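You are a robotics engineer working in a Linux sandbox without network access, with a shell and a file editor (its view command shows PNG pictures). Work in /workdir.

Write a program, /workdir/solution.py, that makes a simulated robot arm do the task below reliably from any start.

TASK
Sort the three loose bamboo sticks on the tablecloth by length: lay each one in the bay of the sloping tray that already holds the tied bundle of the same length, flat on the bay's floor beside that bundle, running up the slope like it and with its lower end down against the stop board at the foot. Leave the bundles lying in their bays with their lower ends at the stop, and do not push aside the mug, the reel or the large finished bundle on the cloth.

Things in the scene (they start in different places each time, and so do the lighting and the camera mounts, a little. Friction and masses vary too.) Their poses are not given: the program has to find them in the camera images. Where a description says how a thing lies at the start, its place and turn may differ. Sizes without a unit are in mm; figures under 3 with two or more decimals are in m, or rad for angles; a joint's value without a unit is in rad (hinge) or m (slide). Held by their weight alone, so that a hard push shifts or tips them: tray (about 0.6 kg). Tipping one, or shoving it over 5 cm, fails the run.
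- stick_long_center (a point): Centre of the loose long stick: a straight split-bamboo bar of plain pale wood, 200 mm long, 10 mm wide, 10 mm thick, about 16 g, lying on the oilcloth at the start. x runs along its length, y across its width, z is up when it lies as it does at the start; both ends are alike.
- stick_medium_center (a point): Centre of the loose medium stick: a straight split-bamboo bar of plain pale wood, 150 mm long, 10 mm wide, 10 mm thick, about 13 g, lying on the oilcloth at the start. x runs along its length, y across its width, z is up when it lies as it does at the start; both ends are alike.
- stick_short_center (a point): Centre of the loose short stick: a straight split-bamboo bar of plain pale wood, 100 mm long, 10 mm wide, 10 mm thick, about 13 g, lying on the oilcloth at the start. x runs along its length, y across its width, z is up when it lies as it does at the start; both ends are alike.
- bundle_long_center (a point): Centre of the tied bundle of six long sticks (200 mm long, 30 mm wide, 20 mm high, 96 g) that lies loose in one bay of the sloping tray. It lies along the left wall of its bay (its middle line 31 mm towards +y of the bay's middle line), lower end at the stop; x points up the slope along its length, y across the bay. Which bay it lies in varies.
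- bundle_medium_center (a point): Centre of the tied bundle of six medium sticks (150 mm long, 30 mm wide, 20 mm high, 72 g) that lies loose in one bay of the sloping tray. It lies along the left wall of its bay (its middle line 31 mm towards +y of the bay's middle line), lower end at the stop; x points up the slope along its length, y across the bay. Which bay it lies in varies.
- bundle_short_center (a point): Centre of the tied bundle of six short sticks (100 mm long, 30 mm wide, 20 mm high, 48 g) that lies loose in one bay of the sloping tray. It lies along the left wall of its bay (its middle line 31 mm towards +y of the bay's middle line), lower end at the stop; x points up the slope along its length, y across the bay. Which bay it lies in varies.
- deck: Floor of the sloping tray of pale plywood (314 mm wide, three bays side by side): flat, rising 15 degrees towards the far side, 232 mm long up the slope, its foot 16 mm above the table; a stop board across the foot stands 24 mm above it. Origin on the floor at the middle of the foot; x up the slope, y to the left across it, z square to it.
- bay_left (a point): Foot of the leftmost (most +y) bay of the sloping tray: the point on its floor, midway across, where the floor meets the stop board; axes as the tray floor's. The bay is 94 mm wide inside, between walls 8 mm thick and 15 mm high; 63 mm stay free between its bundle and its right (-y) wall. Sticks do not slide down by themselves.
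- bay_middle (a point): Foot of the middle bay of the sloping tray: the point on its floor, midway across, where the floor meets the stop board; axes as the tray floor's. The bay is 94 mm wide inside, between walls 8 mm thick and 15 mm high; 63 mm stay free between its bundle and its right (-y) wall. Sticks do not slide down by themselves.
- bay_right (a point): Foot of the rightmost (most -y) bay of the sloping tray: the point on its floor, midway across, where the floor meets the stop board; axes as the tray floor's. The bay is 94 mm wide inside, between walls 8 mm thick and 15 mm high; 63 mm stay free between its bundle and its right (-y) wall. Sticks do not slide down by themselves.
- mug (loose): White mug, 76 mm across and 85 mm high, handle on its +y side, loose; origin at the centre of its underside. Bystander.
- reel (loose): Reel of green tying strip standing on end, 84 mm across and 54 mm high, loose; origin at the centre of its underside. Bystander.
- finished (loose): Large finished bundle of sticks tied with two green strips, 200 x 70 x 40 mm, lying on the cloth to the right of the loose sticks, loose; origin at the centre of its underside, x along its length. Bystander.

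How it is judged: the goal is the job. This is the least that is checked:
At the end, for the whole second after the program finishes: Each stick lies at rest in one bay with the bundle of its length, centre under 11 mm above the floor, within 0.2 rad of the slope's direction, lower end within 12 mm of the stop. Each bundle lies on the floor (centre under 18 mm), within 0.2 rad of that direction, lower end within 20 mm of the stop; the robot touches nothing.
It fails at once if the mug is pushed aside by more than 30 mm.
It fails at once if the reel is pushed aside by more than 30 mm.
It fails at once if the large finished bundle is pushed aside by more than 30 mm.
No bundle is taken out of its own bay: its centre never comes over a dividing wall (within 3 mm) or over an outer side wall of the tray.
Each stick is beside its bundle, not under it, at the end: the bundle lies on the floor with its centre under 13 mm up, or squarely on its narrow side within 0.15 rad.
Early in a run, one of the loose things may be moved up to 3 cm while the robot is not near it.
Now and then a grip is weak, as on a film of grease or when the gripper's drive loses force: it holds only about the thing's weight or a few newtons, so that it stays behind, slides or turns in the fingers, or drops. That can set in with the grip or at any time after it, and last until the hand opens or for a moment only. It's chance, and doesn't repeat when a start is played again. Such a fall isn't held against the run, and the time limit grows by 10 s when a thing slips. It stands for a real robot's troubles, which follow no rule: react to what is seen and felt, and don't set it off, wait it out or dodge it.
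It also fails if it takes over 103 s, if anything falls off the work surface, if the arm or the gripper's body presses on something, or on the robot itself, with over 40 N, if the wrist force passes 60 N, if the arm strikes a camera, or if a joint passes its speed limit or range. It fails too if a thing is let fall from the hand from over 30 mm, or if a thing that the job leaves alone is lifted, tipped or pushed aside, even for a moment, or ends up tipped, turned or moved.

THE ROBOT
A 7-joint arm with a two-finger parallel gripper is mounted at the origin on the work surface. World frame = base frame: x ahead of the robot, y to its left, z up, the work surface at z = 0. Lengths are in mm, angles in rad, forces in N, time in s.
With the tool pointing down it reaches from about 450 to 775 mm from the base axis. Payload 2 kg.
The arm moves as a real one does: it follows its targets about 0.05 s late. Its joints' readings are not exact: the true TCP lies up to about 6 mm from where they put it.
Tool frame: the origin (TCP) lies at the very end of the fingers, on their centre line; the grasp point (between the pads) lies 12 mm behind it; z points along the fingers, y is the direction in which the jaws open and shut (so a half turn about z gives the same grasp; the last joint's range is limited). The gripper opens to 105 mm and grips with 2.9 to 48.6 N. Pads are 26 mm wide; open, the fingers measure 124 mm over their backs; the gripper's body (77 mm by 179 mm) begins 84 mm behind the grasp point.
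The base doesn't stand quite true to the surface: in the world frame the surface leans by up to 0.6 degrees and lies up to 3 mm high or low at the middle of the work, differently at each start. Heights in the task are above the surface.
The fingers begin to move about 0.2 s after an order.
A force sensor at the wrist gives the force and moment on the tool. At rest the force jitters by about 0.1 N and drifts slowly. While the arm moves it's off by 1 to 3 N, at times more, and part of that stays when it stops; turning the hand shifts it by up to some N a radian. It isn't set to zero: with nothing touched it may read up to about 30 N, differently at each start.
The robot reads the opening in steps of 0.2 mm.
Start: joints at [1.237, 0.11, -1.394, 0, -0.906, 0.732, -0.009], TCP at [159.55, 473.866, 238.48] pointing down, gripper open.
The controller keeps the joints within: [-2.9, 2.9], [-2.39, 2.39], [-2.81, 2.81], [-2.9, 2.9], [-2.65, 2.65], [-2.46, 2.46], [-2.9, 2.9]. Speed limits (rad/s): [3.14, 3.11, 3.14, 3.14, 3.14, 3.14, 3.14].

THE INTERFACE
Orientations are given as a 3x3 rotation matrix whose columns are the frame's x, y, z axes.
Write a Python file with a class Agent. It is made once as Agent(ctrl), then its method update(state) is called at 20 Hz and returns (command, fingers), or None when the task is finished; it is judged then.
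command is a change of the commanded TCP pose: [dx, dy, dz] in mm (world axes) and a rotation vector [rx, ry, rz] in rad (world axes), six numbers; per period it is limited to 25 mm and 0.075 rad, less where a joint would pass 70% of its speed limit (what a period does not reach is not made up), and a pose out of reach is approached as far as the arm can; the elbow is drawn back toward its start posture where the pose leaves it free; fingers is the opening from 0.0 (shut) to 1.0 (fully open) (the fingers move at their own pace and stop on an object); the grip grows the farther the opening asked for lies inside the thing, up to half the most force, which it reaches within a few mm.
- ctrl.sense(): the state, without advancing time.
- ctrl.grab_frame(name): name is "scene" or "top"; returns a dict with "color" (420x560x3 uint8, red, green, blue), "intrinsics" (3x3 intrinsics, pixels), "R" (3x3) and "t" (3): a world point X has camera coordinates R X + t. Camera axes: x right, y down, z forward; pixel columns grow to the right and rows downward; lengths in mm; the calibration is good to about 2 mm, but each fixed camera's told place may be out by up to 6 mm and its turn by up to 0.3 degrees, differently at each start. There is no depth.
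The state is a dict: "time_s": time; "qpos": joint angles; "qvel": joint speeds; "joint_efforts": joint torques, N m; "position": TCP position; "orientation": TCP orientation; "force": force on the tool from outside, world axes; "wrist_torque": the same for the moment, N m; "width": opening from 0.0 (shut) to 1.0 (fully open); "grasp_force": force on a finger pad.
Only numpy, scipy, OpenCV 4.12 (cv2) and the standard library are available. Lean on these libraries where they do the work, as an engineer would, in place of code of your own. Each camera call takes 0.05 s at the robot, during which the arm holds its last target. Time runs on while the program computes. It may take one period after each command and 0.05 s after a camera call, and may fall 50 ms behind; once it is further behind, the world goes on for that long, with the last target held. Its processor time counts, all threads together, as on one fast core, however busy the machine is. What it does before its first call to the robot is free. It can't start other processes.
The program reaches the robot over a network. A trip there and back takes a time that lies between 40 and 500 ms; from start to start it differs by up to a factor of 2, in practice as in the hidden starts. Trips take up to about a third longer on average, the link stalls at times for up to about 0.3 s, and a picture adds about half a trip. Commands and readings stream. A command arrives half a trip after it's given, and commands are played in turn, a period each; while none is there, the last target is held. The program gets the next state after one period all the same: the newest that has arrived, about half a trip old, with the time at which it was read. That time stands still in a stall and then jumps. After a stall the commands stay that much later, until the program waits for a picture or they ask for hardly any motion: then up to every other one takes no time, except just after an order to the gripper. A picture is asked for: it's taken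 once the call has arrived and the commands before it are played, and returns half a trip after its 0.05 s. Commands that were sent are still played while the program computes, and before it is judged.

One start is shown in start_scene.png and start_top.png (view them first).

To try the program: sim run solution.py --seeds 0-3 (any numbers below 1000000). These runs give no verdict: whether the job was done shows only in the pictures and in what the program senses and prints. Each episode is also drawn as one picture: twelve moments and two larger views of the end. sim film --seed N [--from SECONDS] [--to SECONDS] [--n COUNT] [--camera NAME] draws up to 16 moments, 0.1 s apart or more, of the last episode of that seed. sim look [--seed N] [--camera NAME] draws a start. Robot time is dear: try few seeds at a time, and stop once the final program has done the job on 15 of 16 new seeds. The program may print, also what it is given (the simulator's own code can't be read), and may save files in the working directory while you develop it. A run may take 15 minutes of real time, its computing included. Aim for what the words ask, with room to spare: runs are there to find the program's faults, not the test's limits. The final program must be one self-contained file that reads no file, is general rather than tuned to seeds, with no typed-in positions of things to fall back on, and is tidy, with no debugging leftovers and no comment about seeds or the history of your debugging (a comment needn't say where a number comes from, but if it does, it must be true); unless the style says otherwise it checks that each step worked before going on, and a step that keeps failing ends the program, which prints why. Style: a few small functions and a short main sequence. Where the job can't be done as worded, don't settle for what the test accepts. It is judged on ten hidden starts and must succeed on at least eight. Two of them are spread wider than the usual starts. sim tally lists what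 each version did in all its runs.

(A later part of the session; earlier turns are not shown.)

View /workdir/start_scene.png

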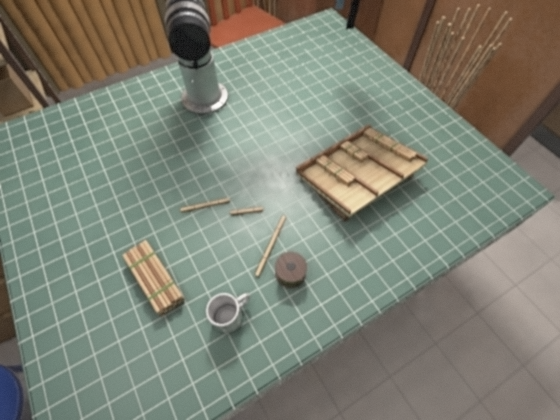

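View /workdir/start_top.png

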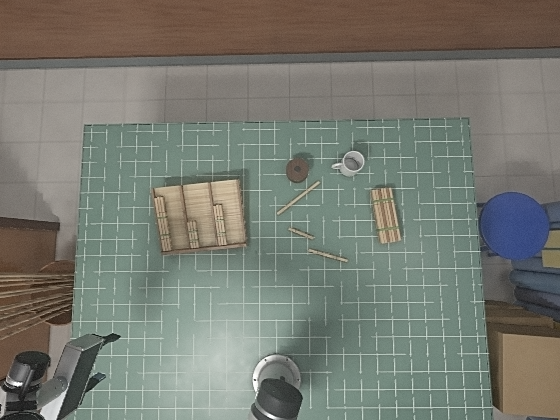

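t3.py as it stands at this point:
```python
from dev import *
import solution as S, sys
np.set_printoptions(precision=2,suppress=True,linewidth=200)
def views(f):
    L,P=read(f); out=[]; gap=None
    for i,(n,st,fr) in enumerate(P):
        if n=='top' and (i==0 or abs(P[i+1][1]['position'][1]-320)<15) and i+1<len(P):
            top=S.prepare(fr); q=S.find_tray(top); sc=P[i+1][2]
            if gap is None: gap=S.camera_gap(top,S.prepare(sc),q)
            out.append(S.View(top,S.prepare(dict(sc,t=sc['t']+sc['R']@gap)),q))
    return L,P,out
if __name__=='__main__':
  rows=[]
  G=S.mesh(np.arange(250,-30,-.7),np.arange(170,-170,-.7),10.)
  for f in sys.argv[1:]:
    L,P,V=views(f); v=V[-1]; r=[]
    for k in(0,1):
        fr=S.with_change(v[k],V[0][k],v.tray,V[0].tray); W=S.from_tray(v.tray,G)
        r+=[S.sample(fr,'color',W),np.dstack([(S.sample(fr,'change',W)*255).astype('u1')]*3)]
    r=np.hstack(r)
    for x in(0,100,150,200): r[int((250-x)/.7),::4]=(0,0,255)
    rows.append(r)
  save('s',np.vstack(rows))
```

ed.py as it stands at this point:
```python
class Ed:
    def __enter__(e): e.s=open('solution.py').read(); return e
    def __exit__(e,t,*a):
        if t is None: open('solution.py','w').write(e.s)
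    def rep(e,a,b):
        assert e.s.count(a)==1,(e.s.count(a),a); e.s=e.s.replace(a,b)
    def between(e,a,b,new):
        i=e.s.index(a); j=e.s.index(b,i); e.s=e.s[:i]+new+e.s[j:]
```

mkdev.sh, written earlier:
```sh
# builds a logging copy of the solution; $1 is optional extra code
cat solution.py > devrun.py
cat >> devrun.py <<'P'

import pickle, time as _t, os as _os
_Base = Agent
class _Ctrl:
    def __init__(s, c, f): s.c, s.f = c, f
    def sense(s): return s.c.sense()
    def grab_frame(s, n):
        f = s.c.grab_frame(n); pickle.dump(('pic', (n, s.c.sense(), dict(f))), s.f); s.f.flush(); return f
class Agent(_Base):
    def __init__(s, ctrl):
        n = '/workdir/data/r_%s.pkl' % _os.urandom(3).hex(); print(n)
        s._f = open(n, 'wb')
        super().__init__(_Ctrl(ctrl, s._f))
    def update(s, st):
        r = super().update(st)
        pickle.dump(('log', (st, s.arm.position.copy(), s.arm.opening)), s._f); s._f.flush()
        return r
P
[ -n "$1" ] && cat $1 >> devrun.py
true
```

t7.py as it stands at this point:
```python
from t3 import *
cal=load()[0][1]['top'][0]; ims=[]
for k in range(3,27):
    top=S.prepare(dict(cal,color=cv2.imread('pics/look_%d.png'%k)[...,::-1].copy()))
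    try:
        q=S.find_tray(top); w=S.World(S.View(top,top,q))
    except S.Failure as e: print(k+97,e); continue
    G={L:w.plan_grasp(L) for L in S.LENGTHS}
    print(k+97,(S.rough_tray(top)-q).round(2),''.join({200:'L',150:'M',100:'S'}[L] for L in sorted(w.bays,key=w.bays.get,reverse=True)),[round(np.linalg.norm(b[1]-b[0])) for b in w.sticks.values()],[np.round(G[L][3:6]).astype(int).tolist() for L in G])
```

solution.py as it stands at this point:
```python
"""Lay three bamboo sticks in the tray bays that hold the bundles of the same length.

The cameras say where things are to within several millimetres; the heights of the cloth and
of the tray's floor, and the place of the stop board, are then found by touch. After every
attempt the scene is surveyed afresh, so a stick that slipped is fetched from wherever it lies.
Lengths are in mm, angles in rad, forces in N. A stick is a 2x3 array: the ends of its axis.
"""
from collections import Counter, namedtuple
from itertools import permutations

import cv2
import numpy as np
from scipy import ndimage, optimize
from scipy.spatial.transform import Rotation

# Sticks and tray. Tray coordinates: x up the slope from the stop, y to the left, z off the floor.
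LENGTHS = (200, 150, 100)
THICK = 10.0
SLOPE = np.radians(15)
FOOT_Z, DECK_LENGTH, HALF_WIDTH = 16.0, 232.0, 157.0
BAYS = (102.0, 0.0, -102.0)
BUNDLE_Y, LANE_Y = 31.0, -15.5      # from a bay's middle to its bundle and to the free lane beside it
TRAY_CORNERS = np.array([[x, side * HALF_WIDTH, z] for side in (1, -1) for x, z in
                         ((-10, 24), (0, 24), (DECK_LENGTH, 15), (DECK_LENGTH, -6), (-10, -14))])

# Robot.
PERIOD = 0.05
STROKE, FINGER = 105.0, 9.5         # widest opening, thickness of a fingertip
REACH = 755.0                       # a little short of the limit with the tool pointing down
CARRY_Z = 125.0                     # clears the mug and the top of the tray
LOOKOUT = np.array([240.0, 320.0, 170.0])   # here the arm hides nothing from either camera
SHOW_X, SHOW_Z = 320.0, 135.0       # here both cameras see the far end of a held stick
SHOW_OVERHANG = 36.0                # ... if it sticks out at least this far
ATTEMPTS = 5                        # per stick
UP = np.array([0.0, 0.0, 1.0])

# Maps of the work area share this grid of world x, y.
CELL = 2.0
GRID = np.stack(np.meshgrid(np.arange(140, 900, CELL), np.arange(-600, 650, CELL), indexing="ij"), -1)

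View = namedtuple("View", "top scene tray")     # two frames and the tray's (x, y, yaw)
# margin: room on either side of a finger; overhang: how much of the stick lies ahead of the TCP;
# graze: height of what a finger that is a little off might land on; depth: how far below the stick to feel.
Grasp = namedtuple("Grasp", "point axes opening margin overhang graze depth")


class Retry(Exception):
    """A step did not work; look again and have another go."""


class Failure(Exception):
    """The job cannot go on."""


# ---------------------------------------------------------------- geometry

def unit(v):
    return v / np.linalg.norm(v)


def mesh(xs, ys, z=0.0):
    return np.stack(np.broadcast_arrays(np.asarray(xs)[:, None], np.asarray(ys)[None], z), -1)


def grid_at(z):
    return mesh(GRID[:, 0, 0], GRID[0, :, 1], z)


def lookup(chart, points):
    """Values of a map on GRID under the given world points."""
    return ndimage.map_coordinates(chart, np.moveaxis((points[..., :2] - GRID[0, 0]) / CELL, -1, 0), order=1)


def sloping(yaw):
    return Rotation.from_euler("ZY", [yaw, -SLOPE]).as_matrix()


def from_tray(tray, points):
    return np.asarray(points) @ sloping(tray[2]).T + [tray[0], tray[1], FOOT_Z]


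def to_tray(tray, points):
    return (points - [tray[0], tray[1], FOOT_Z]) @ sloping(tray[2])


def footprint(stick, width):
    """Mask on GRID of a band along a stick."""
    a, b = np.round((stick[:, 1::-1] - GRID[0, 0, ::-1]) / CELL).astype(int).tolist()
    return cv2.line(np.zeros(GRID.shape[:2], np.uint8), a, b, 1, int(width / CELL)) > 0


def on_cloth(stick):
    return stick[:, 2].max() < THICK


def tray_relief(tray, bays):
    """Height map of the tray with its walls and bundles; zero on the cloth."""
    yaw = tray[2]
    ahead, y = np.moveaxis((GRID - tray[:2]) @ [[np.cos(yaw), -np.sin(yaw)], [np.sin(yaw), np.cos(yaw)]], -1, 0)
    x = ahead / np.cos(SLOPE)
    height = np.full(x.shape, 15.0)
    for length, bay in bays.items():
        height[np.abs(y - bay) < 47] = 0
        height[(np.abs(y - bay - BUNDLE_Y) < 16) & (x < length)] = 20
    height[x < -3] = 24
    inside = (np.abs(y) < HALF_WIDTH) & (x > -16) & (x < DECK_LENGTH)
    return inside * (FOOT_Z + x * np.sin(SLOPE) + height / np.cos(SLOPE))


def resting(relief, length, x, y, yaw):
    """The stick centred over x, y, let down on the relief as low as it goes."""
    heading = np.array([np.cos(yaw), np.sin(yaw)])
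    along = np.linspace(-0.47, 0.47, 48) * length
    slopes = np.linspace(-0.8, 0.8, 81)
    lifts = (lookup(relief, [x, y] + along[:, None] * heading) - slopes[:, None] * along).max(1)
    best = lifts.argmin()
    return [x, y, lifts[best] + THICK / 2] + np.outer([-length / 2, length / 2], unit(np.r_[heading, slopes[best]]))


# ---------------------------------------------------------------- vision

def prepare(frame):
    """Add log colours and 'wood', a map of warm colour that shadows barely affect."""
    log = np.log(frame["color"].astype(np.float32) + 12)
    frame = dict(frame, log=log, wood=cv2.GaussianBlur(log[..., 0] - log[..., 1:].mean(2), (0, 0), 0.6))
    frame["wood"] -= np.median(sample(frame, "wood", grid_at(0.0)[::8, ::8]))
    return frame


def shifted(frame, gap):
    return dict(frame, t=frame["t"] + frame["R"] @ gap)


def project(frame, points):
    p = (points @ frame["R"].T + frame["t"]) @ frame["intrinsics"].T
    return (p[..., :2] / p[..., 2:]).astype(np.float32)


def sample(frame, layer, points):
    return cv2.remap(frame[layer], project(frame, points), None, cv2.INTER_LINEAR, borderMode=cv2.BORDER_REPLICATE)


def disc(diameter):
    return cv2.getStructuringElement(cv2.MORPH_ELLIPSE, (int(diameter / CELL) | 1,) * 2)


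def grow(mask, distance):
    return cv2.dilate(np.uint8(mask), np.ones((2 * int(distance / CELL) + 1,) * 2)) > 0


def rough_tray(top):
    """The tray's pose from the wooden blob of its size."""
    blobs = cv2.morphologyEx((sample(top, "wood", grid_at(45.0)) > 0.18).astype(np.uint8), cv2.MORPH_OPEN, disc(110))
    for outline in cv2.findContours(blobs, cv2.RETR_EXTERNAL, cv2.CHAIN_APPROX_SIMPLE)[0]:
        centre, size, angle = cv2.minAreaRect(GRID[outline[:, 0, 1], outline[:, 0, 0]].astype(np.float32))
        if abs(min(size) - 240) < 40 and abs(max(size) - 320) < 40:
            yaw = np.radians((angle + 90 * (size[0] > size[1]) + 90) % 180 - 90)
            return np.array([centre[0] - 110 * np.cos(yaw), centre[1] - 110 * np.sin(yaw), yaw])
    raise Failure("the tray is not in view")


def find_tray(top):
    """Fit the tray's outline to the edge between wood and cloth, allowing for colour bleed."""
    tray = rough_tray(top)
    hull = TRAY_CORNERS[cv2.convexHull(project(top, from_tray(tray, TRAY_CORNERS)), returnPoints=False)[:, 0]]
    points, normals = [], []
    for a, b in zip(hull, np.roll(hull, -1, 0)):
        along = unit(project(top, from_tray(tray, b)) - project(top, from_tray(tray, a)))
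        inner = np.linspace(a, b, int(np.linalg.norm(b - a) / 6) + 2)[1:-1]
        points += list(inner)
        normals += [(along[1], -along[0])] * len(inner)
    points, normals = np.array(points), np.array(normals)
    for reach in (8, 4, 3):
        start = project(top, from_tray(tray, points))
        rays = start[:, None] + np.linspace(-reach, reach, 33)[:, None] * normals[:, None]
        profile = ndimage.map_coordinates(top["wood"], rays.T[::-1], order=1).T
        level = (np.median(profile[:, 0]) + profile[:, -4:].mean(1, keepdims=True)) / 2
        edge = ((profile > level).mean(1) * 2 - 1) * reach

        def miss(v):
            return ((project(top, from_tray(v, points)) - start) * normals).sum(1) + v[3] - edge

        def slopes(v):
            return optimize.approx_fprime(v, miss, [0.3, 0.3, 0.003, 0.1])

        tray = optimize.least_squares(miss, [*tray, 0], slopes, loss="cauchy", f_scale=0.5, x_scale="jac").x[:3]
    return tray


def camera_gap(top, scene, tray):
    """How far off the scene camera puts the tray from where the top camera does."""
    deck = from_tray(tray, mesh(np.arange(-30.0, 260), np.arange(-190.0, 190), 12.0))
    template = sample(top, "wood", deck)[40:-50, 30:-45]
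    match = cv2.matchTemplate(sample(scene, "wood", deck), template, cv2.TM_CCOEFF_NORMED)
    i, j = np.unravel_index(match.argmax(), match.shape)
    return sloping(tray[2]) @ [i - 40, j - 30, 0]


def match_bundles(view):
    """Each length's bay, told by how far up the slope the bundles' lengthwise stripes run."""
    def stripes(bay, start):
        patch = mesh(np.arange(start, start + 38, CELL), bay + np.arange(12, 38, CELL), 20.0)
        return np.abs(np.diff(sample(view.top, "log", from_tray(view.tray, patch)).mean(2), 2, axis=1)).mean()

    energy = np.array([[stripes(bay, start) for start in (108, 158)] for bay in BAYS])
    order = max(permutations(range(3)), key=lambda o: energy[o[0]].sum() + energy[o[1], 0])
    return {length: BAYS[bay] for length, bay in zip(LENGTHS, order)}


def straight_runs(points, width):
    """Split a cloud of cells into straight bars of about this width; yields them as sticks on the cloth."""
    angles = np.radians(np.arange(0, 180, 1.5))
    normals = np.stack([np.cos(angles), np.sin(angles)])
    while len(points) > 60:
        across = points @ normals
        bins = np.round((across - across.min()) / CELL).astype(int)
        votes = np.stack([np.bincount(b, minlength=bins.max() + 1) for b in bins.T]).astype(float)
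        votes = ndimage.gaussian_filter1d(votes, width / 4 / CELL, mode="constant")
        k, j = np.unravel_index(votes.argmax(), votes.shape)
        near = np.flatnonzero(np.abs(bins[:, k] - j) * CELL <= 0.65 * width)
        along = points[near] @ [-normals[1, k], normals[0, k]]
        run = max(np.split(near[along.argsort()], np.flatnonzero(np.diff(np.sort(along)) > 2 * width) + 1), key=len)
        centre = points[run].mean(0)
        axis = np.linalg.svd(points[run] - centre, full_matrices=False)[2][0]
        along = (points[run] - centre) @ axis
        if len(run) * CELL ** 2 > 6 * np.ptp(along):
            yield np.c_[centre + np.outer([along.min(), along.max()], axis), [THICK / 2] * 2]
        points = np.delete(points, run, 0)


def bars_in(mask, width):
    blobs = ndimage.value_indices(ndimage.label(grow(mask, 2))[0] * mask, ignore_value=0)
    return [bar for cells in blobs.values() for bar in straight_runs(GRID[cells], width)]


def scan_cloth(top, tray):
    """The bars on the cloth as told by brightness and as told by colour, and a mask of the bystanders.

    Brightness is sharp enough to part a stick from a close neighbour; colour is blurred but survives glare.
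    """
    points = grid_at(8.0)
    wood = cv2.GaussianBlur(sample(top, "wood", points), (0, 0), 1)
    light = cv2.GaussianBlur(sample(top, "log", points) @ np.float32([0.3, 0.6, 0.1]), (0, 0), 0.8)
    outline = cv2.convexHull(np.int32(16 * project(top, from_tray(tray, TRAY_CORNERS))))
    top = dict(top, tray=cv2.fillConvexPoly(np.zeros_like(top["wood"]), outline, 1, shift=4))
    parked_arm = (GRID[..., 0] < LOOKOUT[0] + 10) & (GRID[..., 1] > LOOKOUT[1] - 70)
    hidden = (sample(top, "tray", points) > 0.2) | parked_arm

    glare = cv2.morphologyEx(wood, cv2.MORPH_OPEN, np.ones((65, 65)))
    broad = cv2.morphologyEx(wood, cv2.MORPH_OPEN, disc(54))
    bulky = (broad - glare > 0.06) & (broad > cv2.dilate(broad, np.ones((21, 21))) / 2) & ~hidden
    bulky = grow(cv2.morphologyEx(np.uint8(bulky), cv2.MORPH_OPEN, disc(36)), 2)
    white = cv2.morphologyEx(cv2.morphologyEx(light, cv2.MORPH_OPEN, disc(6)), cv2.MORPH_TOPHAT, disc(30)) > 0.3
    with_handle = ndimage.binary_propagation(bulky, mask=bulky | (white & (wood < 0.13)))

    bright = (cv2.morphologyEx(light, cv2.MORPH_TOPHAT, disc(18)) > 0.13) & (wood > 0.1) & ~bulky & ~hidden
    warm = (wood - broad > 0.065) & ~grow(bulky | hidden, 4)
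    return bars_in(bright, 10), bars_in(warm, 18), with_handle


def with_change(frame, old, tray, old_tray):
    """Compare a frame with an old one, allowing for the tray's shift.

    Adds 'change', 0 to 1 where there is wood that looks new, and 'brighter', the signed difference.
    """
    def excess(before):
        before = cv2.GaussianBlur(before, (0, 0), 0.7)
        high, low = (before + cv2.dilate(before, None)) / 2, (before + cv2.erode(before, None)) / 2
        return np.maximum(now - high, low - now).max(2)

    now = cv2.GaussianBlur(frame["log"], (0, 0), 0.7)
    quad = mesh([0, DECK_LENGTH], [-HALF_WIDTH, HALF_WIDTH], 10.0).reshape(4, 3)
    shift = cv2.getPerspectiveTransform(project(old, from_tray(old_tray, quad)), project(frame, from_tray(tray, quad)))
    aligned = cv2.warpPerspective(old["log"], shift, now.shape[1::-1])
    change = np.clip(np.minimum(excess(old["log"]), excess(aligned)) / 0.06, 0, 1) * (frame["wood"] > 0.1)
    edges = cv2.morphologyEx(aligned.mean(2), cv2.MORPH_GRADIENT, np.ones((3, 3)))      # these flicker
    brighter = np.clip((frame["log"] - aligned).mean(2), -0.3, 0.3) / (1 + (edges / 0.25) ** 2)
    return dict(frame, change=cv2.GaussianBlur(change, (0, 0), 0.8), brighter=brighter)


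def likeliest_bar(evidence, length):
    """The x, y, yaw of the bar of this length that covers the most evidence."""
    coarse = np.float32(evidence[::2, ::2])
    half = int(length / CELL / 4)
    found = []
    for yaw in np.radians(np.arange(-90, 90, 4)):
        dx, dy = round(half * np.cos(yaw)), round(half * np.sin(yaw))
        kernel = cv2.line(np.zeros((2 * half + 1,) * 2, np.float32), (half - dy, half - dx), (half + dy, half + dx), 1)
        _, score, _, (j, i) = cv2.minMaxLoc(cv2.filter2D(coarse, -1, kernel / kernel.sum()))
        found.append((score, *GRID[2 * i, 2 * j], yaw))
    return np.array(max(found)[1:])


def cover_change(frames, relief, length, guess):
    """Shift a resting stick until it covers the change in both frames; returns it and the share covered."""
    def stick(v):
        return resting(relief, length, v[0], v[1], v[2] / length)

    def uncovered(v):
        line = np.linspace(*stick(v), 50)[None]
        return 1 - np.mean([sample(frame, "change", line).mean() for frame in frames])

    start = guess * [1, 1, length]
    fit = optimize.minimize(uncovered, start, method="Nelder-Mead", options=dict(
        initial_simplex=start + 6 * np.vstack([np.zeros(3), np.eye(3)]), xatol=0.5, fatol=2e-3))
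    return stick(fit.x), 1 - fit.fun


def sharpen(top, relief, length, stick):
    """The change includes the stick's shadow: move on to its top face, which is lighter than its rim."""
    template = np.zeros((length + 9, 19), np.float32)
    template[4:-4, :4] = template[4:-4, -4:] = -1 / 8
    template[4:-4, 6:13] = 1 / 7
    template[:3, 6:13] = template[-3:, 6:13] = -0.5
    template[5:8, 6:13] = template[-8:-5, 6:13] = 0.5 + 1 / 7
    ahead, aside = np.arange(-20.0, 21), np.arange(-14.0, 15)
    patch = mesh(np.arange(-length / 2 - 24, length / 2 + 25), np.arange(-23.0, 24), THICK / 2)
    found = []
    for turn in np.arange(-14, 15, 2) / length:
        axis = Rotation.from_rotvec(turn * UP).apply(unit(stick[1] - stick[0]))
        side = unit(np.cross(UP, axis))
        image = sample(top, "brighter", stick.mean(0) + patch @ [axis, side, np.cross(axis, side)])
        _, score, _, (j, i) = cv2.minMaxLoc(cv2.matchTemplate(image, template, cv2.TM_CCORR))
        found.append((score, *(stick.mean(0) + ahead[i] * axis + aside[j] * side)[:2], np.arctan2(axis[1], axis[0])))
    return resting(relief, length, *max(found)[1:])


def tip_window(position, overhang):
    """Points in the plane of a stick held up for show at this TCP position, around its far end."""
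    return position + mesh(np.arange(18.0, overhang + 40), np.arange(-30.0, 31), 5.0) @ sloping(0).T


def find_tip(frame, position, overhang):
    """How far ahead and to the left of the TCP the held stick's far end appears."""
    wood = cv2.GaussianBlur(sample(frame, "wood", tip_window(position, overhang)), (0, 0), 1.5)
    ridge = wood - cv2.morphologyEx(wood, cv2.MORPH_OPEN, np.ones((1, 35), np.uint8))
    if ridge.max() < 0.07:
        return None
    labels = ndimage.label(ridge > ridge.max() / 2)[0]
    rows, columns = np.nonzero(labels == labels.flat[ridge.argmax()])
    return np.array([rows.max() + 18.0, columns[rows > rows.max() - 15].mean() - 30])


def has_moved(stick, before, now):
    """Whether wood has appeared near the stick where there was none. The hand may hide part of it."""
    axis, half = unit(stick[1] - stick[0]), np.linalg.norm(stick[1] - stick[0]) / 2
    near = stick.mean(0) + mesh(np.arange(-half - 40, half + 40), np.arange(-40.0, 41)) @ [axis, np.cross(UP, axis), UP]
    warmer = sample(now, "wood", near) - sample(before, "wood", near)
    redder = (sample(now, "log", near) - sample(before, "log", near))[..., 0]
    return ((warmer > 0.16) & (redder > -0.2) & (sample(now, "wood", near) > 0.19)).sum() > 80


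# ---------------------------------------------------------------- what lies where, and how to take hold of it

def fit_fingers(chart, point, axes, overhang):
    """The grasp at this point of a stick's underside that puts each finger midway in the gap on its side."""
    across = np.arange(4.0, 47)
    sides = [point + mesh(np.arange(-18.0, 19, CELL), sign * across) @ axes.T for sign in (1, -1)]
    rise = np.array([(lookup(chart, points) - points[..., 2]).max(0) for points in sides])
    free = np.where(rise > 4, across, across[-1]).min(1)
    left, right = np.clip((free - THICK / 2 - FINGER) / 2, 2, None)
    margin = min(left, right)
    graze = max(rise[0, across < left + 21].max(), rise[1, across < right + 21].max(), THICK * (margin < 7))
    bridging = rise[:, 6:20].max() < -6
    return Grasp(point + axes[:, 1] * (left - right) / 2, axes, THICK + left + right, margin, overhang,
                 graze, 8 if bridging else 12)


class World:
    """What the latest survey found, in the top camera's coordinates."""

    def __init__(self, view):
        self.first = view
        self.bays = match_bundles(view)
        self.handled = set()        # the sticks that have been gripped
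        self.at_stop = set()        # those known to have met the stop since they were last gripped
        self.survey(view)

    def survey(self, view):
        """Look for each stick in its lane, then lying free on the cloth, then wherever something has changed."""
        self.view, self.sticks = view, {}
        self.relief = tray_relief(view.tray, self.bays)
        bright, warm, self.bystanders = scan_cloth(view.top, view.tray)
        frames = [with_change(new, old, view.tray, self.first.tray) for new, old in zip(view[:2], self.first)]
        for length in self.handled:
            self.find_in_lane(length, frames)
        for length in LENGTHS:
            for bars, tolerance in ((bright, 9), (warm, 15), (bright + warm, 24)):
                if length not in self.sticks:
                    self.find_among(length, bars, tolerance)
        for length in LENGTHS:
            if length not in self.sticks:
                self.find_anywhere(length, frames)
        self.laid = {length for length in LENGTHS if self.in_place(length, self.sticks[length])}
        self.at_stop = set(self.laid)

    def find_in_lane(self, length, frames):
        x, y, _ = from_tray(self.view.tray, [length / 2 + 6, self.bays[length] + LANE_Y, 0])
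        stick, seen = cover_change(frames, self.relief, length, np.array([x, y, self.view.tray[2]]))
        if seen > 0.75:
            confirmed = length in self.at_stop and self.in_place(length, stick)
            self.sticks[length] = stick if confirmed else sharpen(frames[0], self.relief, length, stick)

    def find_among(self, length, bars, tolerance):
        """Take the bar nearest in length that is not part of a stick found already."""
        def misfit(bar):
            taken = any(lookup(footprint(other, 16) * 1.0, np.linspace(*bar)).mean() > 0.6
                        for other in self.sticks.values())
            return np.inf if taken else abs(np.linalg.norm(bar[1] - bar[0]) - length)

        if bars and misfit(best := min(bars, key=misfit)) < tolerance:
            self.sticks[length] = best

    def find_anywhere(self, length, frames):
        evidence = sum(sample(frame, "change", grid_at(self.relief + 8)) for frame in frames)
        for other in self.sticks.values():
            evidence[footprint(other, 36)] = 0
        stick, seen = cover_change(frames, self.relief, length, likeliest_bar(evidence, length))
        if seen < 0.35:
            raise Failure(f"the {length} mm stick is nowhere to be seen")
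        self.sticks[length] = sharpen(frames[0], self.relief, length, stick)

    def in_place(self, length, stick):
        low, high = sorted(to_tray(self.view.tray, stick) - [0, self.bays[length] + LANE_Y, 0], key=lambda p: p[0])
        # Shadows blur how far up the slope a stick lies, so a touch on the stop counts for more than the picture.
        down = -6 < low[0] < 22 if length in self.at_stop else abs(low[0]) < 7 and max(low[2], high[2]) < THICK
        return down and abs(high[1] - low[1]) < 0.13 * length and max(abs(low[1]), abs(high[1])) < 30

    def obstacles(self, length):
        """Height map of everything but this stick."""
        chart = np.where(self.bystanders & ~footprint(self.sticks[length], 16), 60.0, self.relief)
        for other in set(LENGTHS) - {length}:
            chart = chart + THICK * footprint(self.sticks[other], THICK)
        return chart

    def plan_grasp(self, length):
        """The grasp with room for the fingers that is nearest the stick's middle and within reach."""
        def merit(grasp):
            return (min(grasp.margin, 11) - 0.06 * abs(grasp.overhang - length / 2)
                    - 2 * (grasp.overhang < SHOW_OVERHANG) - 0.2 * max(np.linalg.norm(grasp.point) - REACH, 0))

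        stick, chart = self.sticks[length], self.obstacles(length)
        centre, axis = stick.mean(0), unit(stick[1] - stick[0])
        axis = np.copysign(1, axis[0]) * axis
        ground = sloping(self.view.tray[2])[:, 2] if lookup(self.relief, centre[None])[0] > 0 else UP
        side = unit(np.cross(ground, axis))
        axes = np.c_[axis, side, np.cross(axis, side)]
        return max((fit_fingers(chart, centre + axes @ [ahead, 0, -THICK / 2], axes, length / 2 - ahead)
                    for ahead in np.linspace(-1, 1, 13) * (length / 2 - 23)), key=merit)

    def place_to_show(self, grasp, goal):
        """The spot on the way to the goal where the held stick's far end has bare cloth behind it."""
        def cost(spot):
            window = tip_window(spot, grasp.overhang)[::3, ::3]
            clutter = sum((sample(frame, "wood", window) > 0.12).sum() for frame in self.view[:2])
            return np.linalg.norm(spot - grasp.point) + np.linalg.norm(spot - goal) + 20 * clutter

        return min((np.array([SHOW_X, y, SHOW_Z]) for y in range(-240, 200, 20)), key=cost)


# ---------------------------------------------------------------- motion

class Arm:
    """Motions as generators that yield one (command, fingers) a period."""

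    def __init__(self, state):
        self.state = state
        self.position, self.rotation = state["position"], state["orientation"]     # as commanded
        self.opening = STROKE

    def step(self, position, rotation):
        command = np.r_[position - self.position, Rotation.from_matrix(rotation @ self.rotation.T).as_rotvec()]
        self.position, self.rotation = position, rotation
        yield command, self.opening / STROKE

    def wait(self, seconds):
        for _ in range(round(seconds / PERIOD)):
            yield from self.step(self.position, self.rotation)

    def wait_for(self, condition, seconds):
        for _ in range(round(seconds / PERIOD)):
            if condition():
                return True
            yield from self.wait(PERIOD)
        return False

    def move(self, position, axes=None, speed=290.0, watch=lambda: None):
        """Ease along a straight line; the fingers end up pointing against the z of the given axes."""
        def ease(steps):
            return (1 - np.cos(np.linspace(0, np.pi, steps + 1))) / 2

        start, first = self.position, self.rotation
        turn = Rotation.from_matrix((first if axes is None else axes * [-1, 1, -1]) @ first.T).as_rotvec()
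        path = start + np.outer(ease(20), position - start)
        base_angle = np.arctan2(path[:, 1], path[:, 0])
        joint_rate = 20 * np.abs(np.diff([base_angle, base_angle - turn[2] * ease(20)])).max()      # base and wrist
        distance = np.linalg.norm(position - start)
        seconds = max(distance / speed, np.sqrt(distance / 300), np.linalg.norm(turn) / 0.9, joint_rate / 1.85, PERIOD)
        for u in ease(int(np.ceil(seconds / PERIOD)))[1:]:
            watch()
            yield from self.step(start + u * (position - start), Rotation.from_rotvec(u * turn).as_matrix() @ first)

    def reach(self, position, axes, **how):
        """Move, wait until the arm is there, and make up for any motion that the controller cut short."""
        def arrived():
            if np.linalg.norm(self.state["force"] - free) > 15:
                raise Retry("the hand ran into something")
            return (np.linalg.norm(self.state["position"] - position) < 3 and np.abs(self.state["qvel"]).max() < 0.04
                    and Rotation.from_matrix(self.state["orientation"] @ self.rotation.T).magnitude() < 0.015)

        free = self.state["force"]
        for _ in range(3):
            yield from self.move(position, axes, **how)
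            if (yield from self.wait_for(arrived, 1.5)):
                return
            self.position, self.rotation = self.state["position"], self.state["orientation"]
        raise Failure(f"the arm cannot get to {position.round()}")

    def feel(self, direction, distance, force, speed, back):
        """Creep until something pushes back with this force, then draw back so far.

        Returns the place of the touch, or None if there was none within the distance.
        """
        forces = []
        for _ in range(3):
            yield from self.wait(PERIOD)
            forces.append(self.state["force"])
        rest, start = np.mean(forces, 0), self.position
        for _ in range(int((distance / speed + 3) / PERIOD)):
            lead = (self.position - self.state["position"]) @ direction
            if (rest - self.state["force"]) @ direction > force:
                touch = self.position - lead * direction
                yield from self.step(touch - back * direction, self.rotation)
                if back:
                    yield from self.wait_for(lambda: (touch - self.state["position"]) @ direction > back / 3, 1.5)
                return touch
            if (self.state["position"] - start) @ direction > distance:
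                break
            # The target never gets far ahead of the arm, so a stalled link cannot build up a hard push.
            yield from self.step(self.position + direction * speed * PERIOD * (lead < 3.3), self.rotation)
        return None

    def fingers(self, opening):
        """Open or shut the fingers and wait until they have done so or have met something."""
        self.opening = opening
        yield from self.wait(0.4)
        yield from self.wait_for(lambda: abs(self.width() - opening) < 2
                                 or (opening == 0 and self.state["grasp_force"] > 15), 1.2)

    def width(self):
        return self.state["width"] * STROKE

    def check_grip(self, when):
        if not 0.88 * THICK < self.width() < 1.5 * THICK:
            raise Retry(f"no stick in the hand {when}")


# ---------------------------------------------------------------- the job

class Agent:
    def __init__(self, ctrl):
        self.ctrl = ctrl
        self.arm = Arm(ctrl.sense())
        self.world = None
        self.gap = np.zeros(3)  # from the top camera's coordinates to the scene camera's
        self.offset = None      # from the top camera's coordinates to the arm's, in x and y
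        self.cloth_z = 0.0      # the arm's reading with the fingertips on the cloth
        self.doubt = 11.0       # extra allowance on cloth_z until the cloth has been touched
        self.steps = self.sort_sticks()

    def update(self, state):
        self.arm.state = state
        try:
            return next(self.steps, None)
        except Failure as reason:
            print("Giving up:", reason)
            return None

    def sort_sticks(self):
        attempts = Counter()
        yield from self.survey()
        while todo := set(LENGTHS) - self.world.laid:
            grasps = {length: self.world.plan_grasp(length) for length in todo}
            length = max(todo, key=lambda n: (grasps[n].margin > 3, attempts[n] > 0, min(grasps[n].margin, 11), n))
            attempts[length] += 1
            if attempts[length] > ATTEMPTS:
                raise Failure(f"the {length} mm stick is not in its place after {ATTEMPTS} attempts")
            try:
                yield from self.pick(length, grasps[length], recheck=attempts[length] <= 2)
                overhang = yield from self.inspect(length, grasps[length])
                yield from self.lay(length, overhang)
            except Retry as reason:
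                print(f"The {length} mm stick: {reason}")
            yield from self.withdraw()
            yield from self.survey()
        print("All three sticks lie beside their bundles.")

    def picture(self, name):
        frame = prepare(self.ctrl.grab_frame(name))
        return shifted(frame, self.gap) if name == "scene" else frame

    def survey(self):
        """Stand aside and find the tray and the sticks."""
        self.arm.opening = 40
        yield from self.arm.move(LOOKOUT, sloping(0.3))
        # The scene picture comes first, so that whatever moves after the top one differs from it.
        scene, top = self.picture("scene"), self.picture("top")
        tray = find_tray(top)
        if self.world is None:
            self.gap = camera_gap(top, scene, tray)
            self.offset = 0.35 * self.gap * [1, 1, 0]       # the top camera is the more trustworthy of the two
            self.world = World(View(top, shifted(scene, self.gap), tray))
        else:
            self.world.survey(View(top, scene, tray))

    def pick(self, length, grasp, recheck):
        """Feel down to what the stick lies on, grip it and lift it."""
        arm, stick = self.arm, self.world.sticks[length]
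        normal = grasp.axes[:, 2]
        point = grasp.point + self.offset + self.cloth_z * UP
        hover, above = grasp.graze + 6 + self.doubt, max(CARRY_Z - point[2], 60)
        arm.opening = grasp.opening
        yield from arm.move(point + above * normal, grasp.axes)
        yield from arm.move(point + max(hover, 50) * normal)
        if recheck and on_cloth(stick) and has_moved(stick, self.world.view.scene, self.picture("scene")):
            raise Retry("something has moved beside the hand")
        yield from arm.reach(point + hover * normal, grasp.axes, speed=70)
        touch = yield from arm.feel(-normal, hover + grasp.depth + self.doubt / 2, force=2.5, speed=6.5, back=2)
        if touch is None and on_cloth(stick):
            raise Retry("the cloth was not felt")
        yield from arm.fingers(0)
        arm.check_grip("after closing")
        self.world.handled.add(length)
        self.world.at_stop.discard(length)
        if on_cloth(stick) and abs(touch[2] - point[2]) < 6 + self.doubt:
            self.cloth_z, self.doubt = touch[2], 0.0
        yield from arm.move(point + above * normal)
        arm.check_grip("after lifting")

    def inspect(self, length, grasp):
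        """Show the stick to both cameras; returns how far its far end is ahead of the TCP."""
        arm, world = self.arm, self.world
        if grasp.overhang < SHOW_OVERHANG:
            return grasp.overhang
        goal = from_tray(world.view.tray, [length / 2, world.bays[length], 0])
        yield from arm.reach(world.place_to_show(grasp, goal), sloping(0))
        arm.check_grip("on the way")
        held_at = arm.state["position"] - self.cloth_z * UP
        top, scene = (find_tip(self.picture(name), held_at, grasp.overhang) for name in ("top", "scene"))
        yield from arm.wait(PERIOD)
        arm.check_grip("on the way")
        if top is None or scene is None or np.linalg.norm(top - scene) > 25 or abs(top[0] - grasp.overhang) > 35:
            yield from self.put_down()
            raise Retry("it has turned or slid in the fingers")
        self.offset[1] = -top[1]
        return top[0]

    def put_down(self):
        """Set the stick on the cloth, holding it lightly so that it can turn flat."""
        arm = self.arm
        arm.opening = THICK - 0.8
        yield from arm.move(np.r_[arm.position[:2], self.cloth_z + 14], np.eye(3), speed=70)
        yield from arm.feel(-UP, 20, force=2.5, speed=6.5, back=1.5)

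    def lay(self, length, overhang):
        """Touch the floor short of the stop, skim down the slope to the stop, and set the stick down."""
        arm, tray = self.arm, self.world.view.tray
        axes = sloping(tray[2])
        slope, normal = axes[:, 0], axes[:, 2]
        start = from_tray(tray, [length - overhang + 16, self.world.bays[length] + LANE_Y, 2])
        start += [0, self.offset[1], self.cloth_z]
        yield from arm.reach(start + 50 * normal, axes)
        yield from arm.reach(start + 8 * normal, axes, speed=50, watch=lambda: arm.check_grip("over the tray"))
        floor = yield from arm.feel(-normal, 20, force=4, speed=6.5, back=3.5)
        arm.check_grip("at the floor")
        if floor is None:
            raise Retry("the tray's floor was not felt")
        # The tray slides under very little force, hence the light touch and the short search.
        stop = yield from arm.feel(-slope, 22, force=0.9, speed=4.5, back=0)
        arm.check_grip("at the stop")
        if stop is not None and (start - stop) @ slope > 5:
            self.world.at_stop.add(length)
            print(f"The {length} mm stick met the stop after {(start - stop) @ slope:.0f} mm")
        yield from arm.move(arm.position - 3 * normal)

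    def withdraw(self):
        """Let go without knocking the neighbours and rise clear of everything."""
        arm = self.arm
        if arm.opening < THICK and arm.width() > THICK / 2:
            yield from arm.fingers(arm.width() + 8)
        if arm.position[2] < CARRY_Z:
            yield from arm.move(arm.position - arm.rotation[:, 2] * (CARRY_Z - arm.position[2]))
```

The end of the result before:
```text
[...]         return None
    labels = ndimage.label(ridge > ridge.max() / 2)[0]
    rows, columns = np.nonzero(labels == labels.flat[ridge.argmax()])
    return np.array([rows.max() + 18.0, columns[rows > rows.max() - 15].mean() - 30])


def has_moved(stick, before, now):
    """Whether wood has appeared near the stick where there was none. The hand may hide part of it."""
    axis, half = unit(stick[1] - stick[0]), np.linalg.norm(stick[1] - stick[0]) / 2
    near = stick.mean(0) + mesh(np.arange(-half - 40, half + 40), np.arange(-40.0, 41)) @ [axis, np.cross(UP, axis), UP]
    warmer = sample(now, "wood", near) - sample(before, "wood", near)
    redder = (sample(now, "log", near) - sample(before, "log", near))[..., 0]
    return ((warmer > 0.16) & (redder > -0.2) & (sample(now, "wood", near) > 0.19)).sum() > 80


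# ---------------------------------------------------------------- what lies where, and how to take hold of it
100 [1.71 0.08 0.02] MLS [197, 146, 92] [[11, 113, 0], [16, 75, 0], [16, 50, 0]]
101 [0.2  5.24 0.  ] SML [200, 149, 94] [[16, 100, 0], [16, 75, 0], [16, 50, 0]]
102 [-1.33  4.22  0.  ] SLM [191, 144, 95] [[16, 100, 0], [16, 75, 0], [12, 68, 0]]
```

```bash
cd /workdir; md5sum solution.py; sim run solution.py --seeds 200-207
```

```text
1a85501ec1b9a76c8daa8b093d884e7a  solution.py
seed 200: ran (71.71 s, 0.47 s of it while the program computed)
  peaks (forces smoothed over 0.04 s; joint_speed as a share of its limit): {'wrist_N': 13.14, 'joint_speed': 0.7}
  printed:
    The 200 mm stick met the stop after 14 mm
    The 150 mm stick met the stop after 15 mm
    The 100 mm stick met the stop after 17 mm
    All three sticks lie beside their bundles.
seed 201: ran (69.1 s, 0.88 s of it while the program computed)
  peaks (forces smoothed over 0.04 s; joint_speed as a share of its limit): {'wrist_N': 15.86, 'joint_speed': 0.51}
  printed:
    The 200 mm stick met the stop after 13 mm
    The 150 mm stick met the stop after 13 mm
    The 100 mm stick met the stop after 13 mm
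    All three sticks lie beside their bundles.
seed 202: ran (10.17 s, 1.27 s of it while the program computed)
  peaks (forces smoothed over 0.04 s; joint_speed as a share of its limit): {'wrist_N': 1.7, 'joint_speed': 0.71}
  printed:
    The 200 mm stick: something has moved beside the hand
    Giving up: the 100 mm stick is nowhere to be seen
seed 203: ran (77.47 s, 0.75 s of it while the program computed)
  peaks (forces smoothed over 0.04 s; joint_speed as a share of its limit): {'wrist_N': 23.06, 'joint_speed': 0.7}
  printed:
    The 200 mm stick met the stop after 16 mm
    The 150 mm stick met the stop after 14 mm
    The 100 mm stick met the stop after 17 mm
    All three sticks lie beside their bundles.
seed 204: ran (71.13 s, 1.19 s of it while the program computed)
  peaks (forces smoothed over 0.04 s; joint_speed as a share of its limit): {'wrist_N': 14.12, 'joint_speed': 0.64}
  printed:
    The 200 mm stick: something has moved beside the hand
    The 200 mm stick met the stop after 11 mm
    The 150 mm stick met the stop after 11 mm
    The 100 mm stick met the stop after 8 mm
    All three sticks lie beside their bundles.
seed 205: ran (63.83 s, 0.52 s of it while the program computed)
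  peaks (forces smoothed over 0.04 s; joint_speed as a share of its limit): {'wrist_N': 19.09, 'joint_speed': 0.54}
  printed:
    The 200 mm stick met the stop after 11 mm
    The 150 mm stick met the stop after 11 mm
    The 100 mm stick met the stop after 7 mm
    All three sticks lie beside their bundles.
seed 206: ran (69.92 s, 0.9 s of it while the program computed)
  peaks (forces smoothed over 0.04 s; joint_speed as a share of its limit): {'wrist_N': 18.99, 'joint_speed': 0.71}
  printed:
    The 200 mm stick met the stop after 11 mm
    The 150 mm stick met the stop after 15 mm
    The 100 mm stick met the stop after 9 mm
    All three sticks lie beside their bundles.
seed 207: ran (67.36 s, 0.62 s of it while the program computed)
  peaks (forces smoothed over 0.04 s; joint_speed as a share of its limit): {'wrist_N': 24.31, 'joint_speed': 0.69}
  printed:
    The 200 mm stick met the stop after 10 mm
    The 150 mm stick met the stop after 11 mm
    The 100 mm stick met the stop after 13 mm
    All three sticks lie beside their bundles.
seed 200 drawn, picture: /workdir/pics/film_52_200.png
seed 201 drawn, picture: /workdir/pics/film_52_201.png
seed 202 drawn, picture: /workdir/pics/film_52_202.png
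seed 203 drawn, picture: /workdir/pics/film_52_203.png
seed 204 drawn, picture: /workdir/pics/film_52_204.png
seed 205 drawn, picture: /workdir/pics/film_52_205.png
seed 206 drawn, picture: /workdir/pics/film_52_206.png
seed 207 drawn, picture: /workdir/pics/film_52_207.png
8 run
```

```bash
cd /workdir; cat > x_202.py <<'E'
E
sh mkdev.sh; sim run devrun.py --seeds 202; python3 -c "
from t3 import *
L,P=read(glob.glob('data/r_*')[0]); T=[S.prepare(p[2]) for p in P if p[0]=='top']; Sc=[S.prepare(p[2]) for p in P if p[0]=='scene']
G=S.mesh(np.arange(850,300,-1.),np.arange(100,-520,-1.),8.)
for t in T:
    b=S.scan_cloth(t,S.find_tray(t)); print([[round(np.linalg.norm(x[1]-x[0])) for x in y] for y in b[:2]])
im=S.sample(T[-1],'color',G); im[S.lookup(b[2]*1.,G)>.5,2]=255
save('s',np.hstack([S.sample(T[0],'color',G),im,S.sample(Sc[-1],'color',G)]))"
```

View /workdir/pics/s.png

```text
seed 202: ran (9.94 s, 1.06 s of it while the program computed)
  peaks (forces smoothed over 0.04 s; joint_speed as a share of its limit): {'wrist_N': 1.65, 'joint_speed': 0.71}
  printed:
    /workdir/data/r_9e00c0.pkl
    The 200 mm stick: something has moved beside the hand
    Giving up: the 100 mm stick is nowhere to be seen
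seed 202 drawn, picture: /workdir/pics/film_53_202.png
1 run
[[198, 142, 96], [208, 153, 107, 24]]
[[275, 143], [282, 153, 24]]
```

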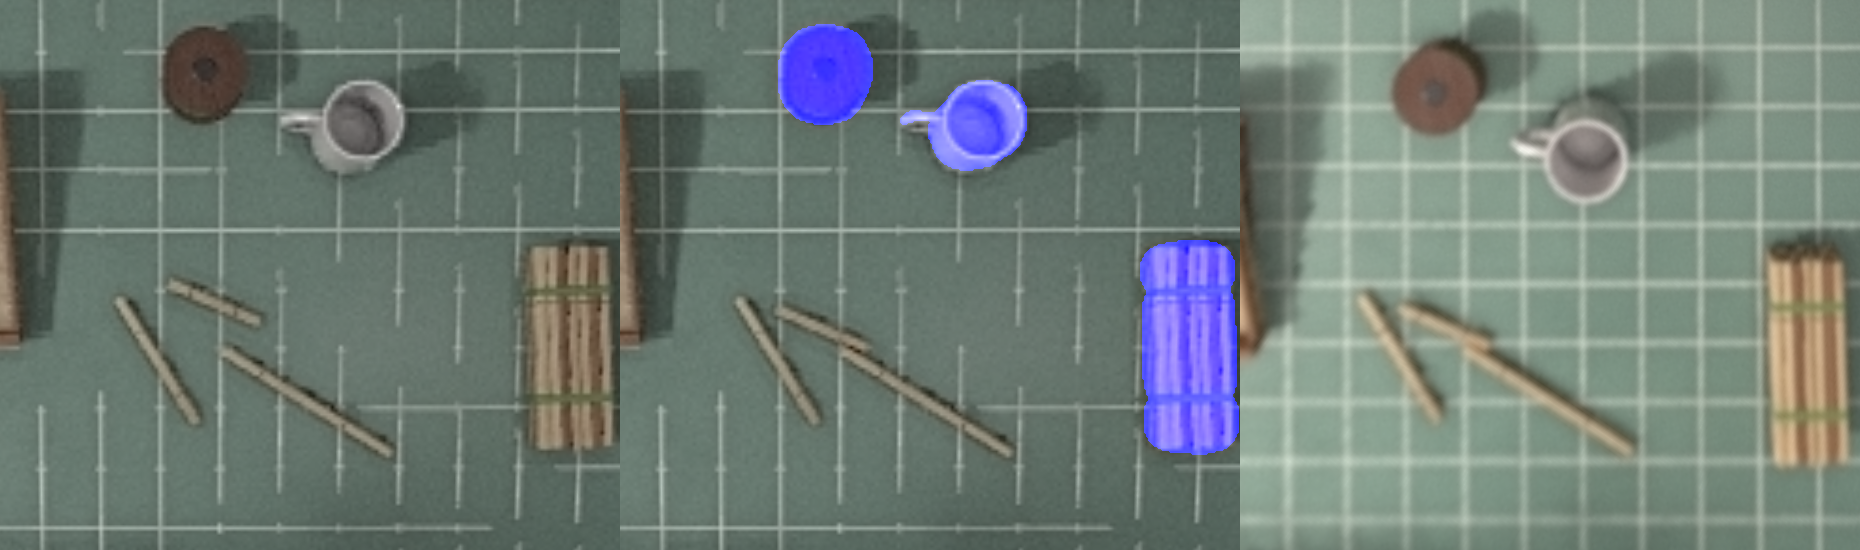

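```bash
cd /workdir; mv data/r_* nudge; python3 - <<'E'
from ed import Ed
with Ed() as e:
    e.rep('''    """Add log colours and 'wood', a map of warm colour that shadows barely affect."""''','''    """Add log colours, their brightness, and 'wood', a map of warm colour that shadows barely affect."""''')
    e.rep('''    frame = dict(frame, log=log, wood=cv2.GaussianBlur(log[..., 0] - log[..., 1:].mean(2), (0, 0), 0.6))
''','''    frame = dict(frame, log=log, light=log @ np.float32([0.3, 0.6, 0.1]),
                 wood=cv2.GaussianBlur(log[..., 0] - log[..., 1:].mean(2), (0, 0), 0.6))
''')
    e.rep('sample(top, "log", points) @ np.float32([0.3, 0.6, 0.1])','sample(top, "light", points)')
    e.rep('''def sharpen(top, relief, length, stick):
    """The change includes the stick's shadow: move on to its top face, which is lighter than its rim."""''','''def sharpen(top, layer, relief, length, stick):
    """Move a rough stick onto its top face, which is lighter than its rim; returns the contrast and the stick."""''')
    e.rep('sample(top, "brighter", stick','sample(top, layer, stick')
    e.rep('''    return resting(relief, length, *max(found)[1:])''','''    contrast, *pose = max(found)
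    return contrast, resting(relief, length, *pose)''')
    e.between('        for length in LENGTHS:\n            for bars, tol','    def in_place','''        for length in self.missing():
            self.find_among(length, bright, warm)
        for length in self.missing():
            self.find_anywhere(length, frames)
        self.laid = {length for length, stick in self.sticks.items() if self.in_place(length, stick)}
        self.at_stop = set(self.laid)

    def missing(self):
        return [length for length in LENGTHS if length not in self.sticks]

    def is_new(self, bar):
        """Whether a bar is not just part of a stick found already."""
        return all(lookup(footprint(other, 12) * 1.0, np.linspace(*bar)).mean() < 0.6 for other in self.sticks.values())

    def find_in_lane(self, length, frames):
        x, y, _ = from_tray(self.view.tray, [length / 2 + 6, self.bays[length] + LANE_Y, 0])
        stick, seen = cover_change(frames, self.relief, length, np.array([x, y, self.view.tray[2]]))
        if seen > 0.75:
            confirmed = length in self.at_stop and self.in_place(length, stick)
            self.sticks[length] = stick if confirmed else sharpen(frames[0], "brighter", self.relief, length, stick)[1]

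    def find_among(self, length, bright, warm):
        """Take the bar nearest in length or, as two sticks may lie end to end, one end of a longer bar."""
        for bars, tolerance in ((bright, 9), (warm, 15), (bright + warm, 24)):
            fits = [(abs(span(bar) - length), bar) for bar in bars if abs(span(bar) - length) < tolerance]
            if self.take_least(length, fits):
                return
        ends = [np.array([a, a + length * unit(b - a)])
                for bar in bright + warm if span(bar) > length for a, b in (bar, bar[::-1])]
        fits = [sharpen(self.view.top, "light", self.relief, length, end) for end in ends if self.is_new(end)]
        self.take_least(length, [(-contrast, stick) for contrast, stick in fits])

    def take_least(self, length, fits):
        """Of (misfit, bar) pairs, take the best new bar as this stick; returns whether there was one."""
        fits = [fit for fit in fits if self.is_new(fit[1])]
        if fits:
            self.sticks[length] = min(fits, key=lambda fit: fit[0])[1]
        return bool(fits)

    def find_anywhere(self, length, frames):
        evidence = sum(sample(frame, "change", grid_at(self.relief + 8)) for frame in frames)
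        for other in self.sticks.values():
            evidence[footprint(other, 36)] = 0
        stick, seen = cover_change(frames, self.relief, length, likeliest_bar(evidence, length))
        if seen > 0.65 and self.is_new(stick):
            self.sticks[length] = sharpen(frames[0], "brighter", self.relief, length, stick)[1]

''')
    e.rep('''def on_cloth''','''def span(stick):
    return np.linalg.norm(stick[1] - stick[0])


def on_cloth''')
    e.rep('np.linalg.norm(stick[1] - stick[0]) / 2','span(stick) / 2')
    e.rep('for other in set(LENGTHS) - {length}','for other in set(self.sticks) - {length}')
    e.rep('todo := set(LENGTHS) - self.world.laid','todo := set(self.world.sticks) - self.world.laid')
    e.rep('''        print("All three''','''        if self.world.missing():
            raise Failure(f"the {self.world.missing()[0]} mm stick is nowhere to be seen")
        print("All three''')
E
cat > t10.py <<'E'
# synthetic nudges: move one stick's pixels, keep the crowded results
from t3 import *
from multiprocessing import Pool
cv2.setNumThreads(1)
T=[views(f)[2][0].top for f in sorted(glob.glob('nudge/*'))]+[S.prepare(d[1]['top'][0]) for d in load()]
cal=T[-1]; T+=[S.prepare(dict(cal,color=cv2.imread('pics/look_%d.png'%k)[...,::-1].copy())) for k in range(3,27)]
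def work(k):
    rng=np.random.default_rng(k); top=T[k]; q=S.find_tray(top); v0=S.View(top,top,q); w=S.World(v0); base=dict(w.sticks); out=[]; tries=0
    solid=(w.relief>0)|cv2.erode(np.uint8(w.bystanders),np.ones((5,5))).astype(bool)
    for _ in range(60):
        tries+=1
        L=rng.choice(S.LENGTHS); s=base[L]; a=rng.uniform(0,6.28); d=rng.uniform(15,30)*np.array([np.cos(a),np.sin(a),0])
        n=S.Rotation.from_rotvec([0,0,rng.uniform(-.15,.15)]).apply(s-s.mean(0))+s.mean(0)+d
        occ=solid.copy()
        for o in base:
            if o!=L: occ|=S.footprint(base[o],8)
        gap=S.lookup(cv2.distanceTransform(np.uint8(~occ),cv2.DIST_L2,3)*2,np.linspace(*n)).min()-5
        if gap<0: tries-=1; continue
        if gap>14: continue
        pa,pb=S.project(top,s+[0,0,3]),S.project(top,n+[0,0,3])
        m=cv2.line(np.zeros((420,560),'u1'),*map(tuple,np.int32(pa*16)),1,9,shift=4)
        bg=cv2.inpaint(top['color'],m,3,cv2.INPAINT_TELEA).astype('f4'); res=top['color']-bg
        M=cv2.estimateAffinePartial2D(np.vstack([pa,pa.mean(0)]),np.vstack([pb,pb.mean(0)]),method=cv2.LMEDS)[0]
        t=S.prepare(dict(top,color=np.clip(bg+cv2.warpAffine(res,M,(560,420),flags=cv2.INTER_CUBIC),0,255).astype('u1')))
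        w.survey(S.View(t,t,S.find_tray(t))); truth={**base,L:n}
        err={l:(round(min(np.abs(w.sticks[l]-x).max() for x in(truth[l],truth[l][::-1]))) if l in w.sticks else -1) for l in truth}
        found=dict(w.sticks); ms=[]
        while w.sticks:
            g={l:w.plan_grasp(l).margin for l in w.sticks}; l=max(g,key=lambda l:(min(g[l],11),l)); ms.append(round(g[l])); w.sticks.pop(l)
        im=S.sample(t,'color',S.grid_at(8.))
        for x in found.values(): im[S.footprint(x,2)]=(255,0,0)
        i,j=((n.mean(0)[:2]-S.GRID[0,0])/2).astype(int)
        out.append((k,L,round(gap),err,ms,np.pad(im,((90,90),(90,90),(0,0)))[i:i+180,j:j+180][::-1,::-1]))
    return tries,out
R=Pool(4).map(work,range(len(T))); O=[o for r in R for o in r[1]]; print(sum(r[0] for r in R),'nudges',len(O),'crowded')
bad=[o for o in O if max(o[3].values())>10 or min(o[3].values())<0]; tight=[o for o in O if min(o[4])<4 and not any(o is b for b in bad)]
print(len(bad),'misread',len(tight),'tight')
for o in (bad+tight)[:40]: print(o[:5])
ims=[o[5] for o in (bad+tight)[:40]]; ims+=[np.zeros((180,180,3),'u1')]*(40-len(ims))
save('s',cv2.resize(np.vstack([np.hstack(ims[i:i+8]) for i in range(0,40,8)]),None,fx=1.35,fy=1.35))
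E
python3 -c "
from t3 import *
V=views('nudge/r_9e00c0.pkl')[2]; w=S.World(V[0]); print(w.sticks); w.survey(V[-1]); print(w.sticks)"; OMP_NUM_THREADS=1 python3 t10.py
```

View /workdir/pics/s.png

```text
Traceback (most recent call last):
  File "<string>", line 3, in <module>
    V=views('nudge/r_9e00c0.pkl')[2]; w=S.World(V[0]); print(w.sticks); w.survey(V[-1]); print(w.sticks)
      ~~~~~^^^^^^^^^^^^^^^^^^^^^^
  File "/workdir/t3.py", line 7, in views
    if n=='top' and (i==0 or abs(P[i+1][1]['position'][1]-320)<15) and i+1<len(P):
                                 ~^^^^^
IndexError: list index out of range
Traceback (most recent call last):
  File "/workdir/t10.py", line 5, in <module>
    T=[views(f)[2][0].top for f in sorted(glob.glob('nudge/*'))]+[S.prepare(d[1]['top'][0]) for d in load()]
       ~~~~~^^^
  File "/workdir/t3.py", line 7, in views
    if n=='top' and (i==0 or abs(P[i+1][1]['position'][1]-320)<15) and i+1<len(P):
                                 ~^^^^^
IndexError: list index out of range
```

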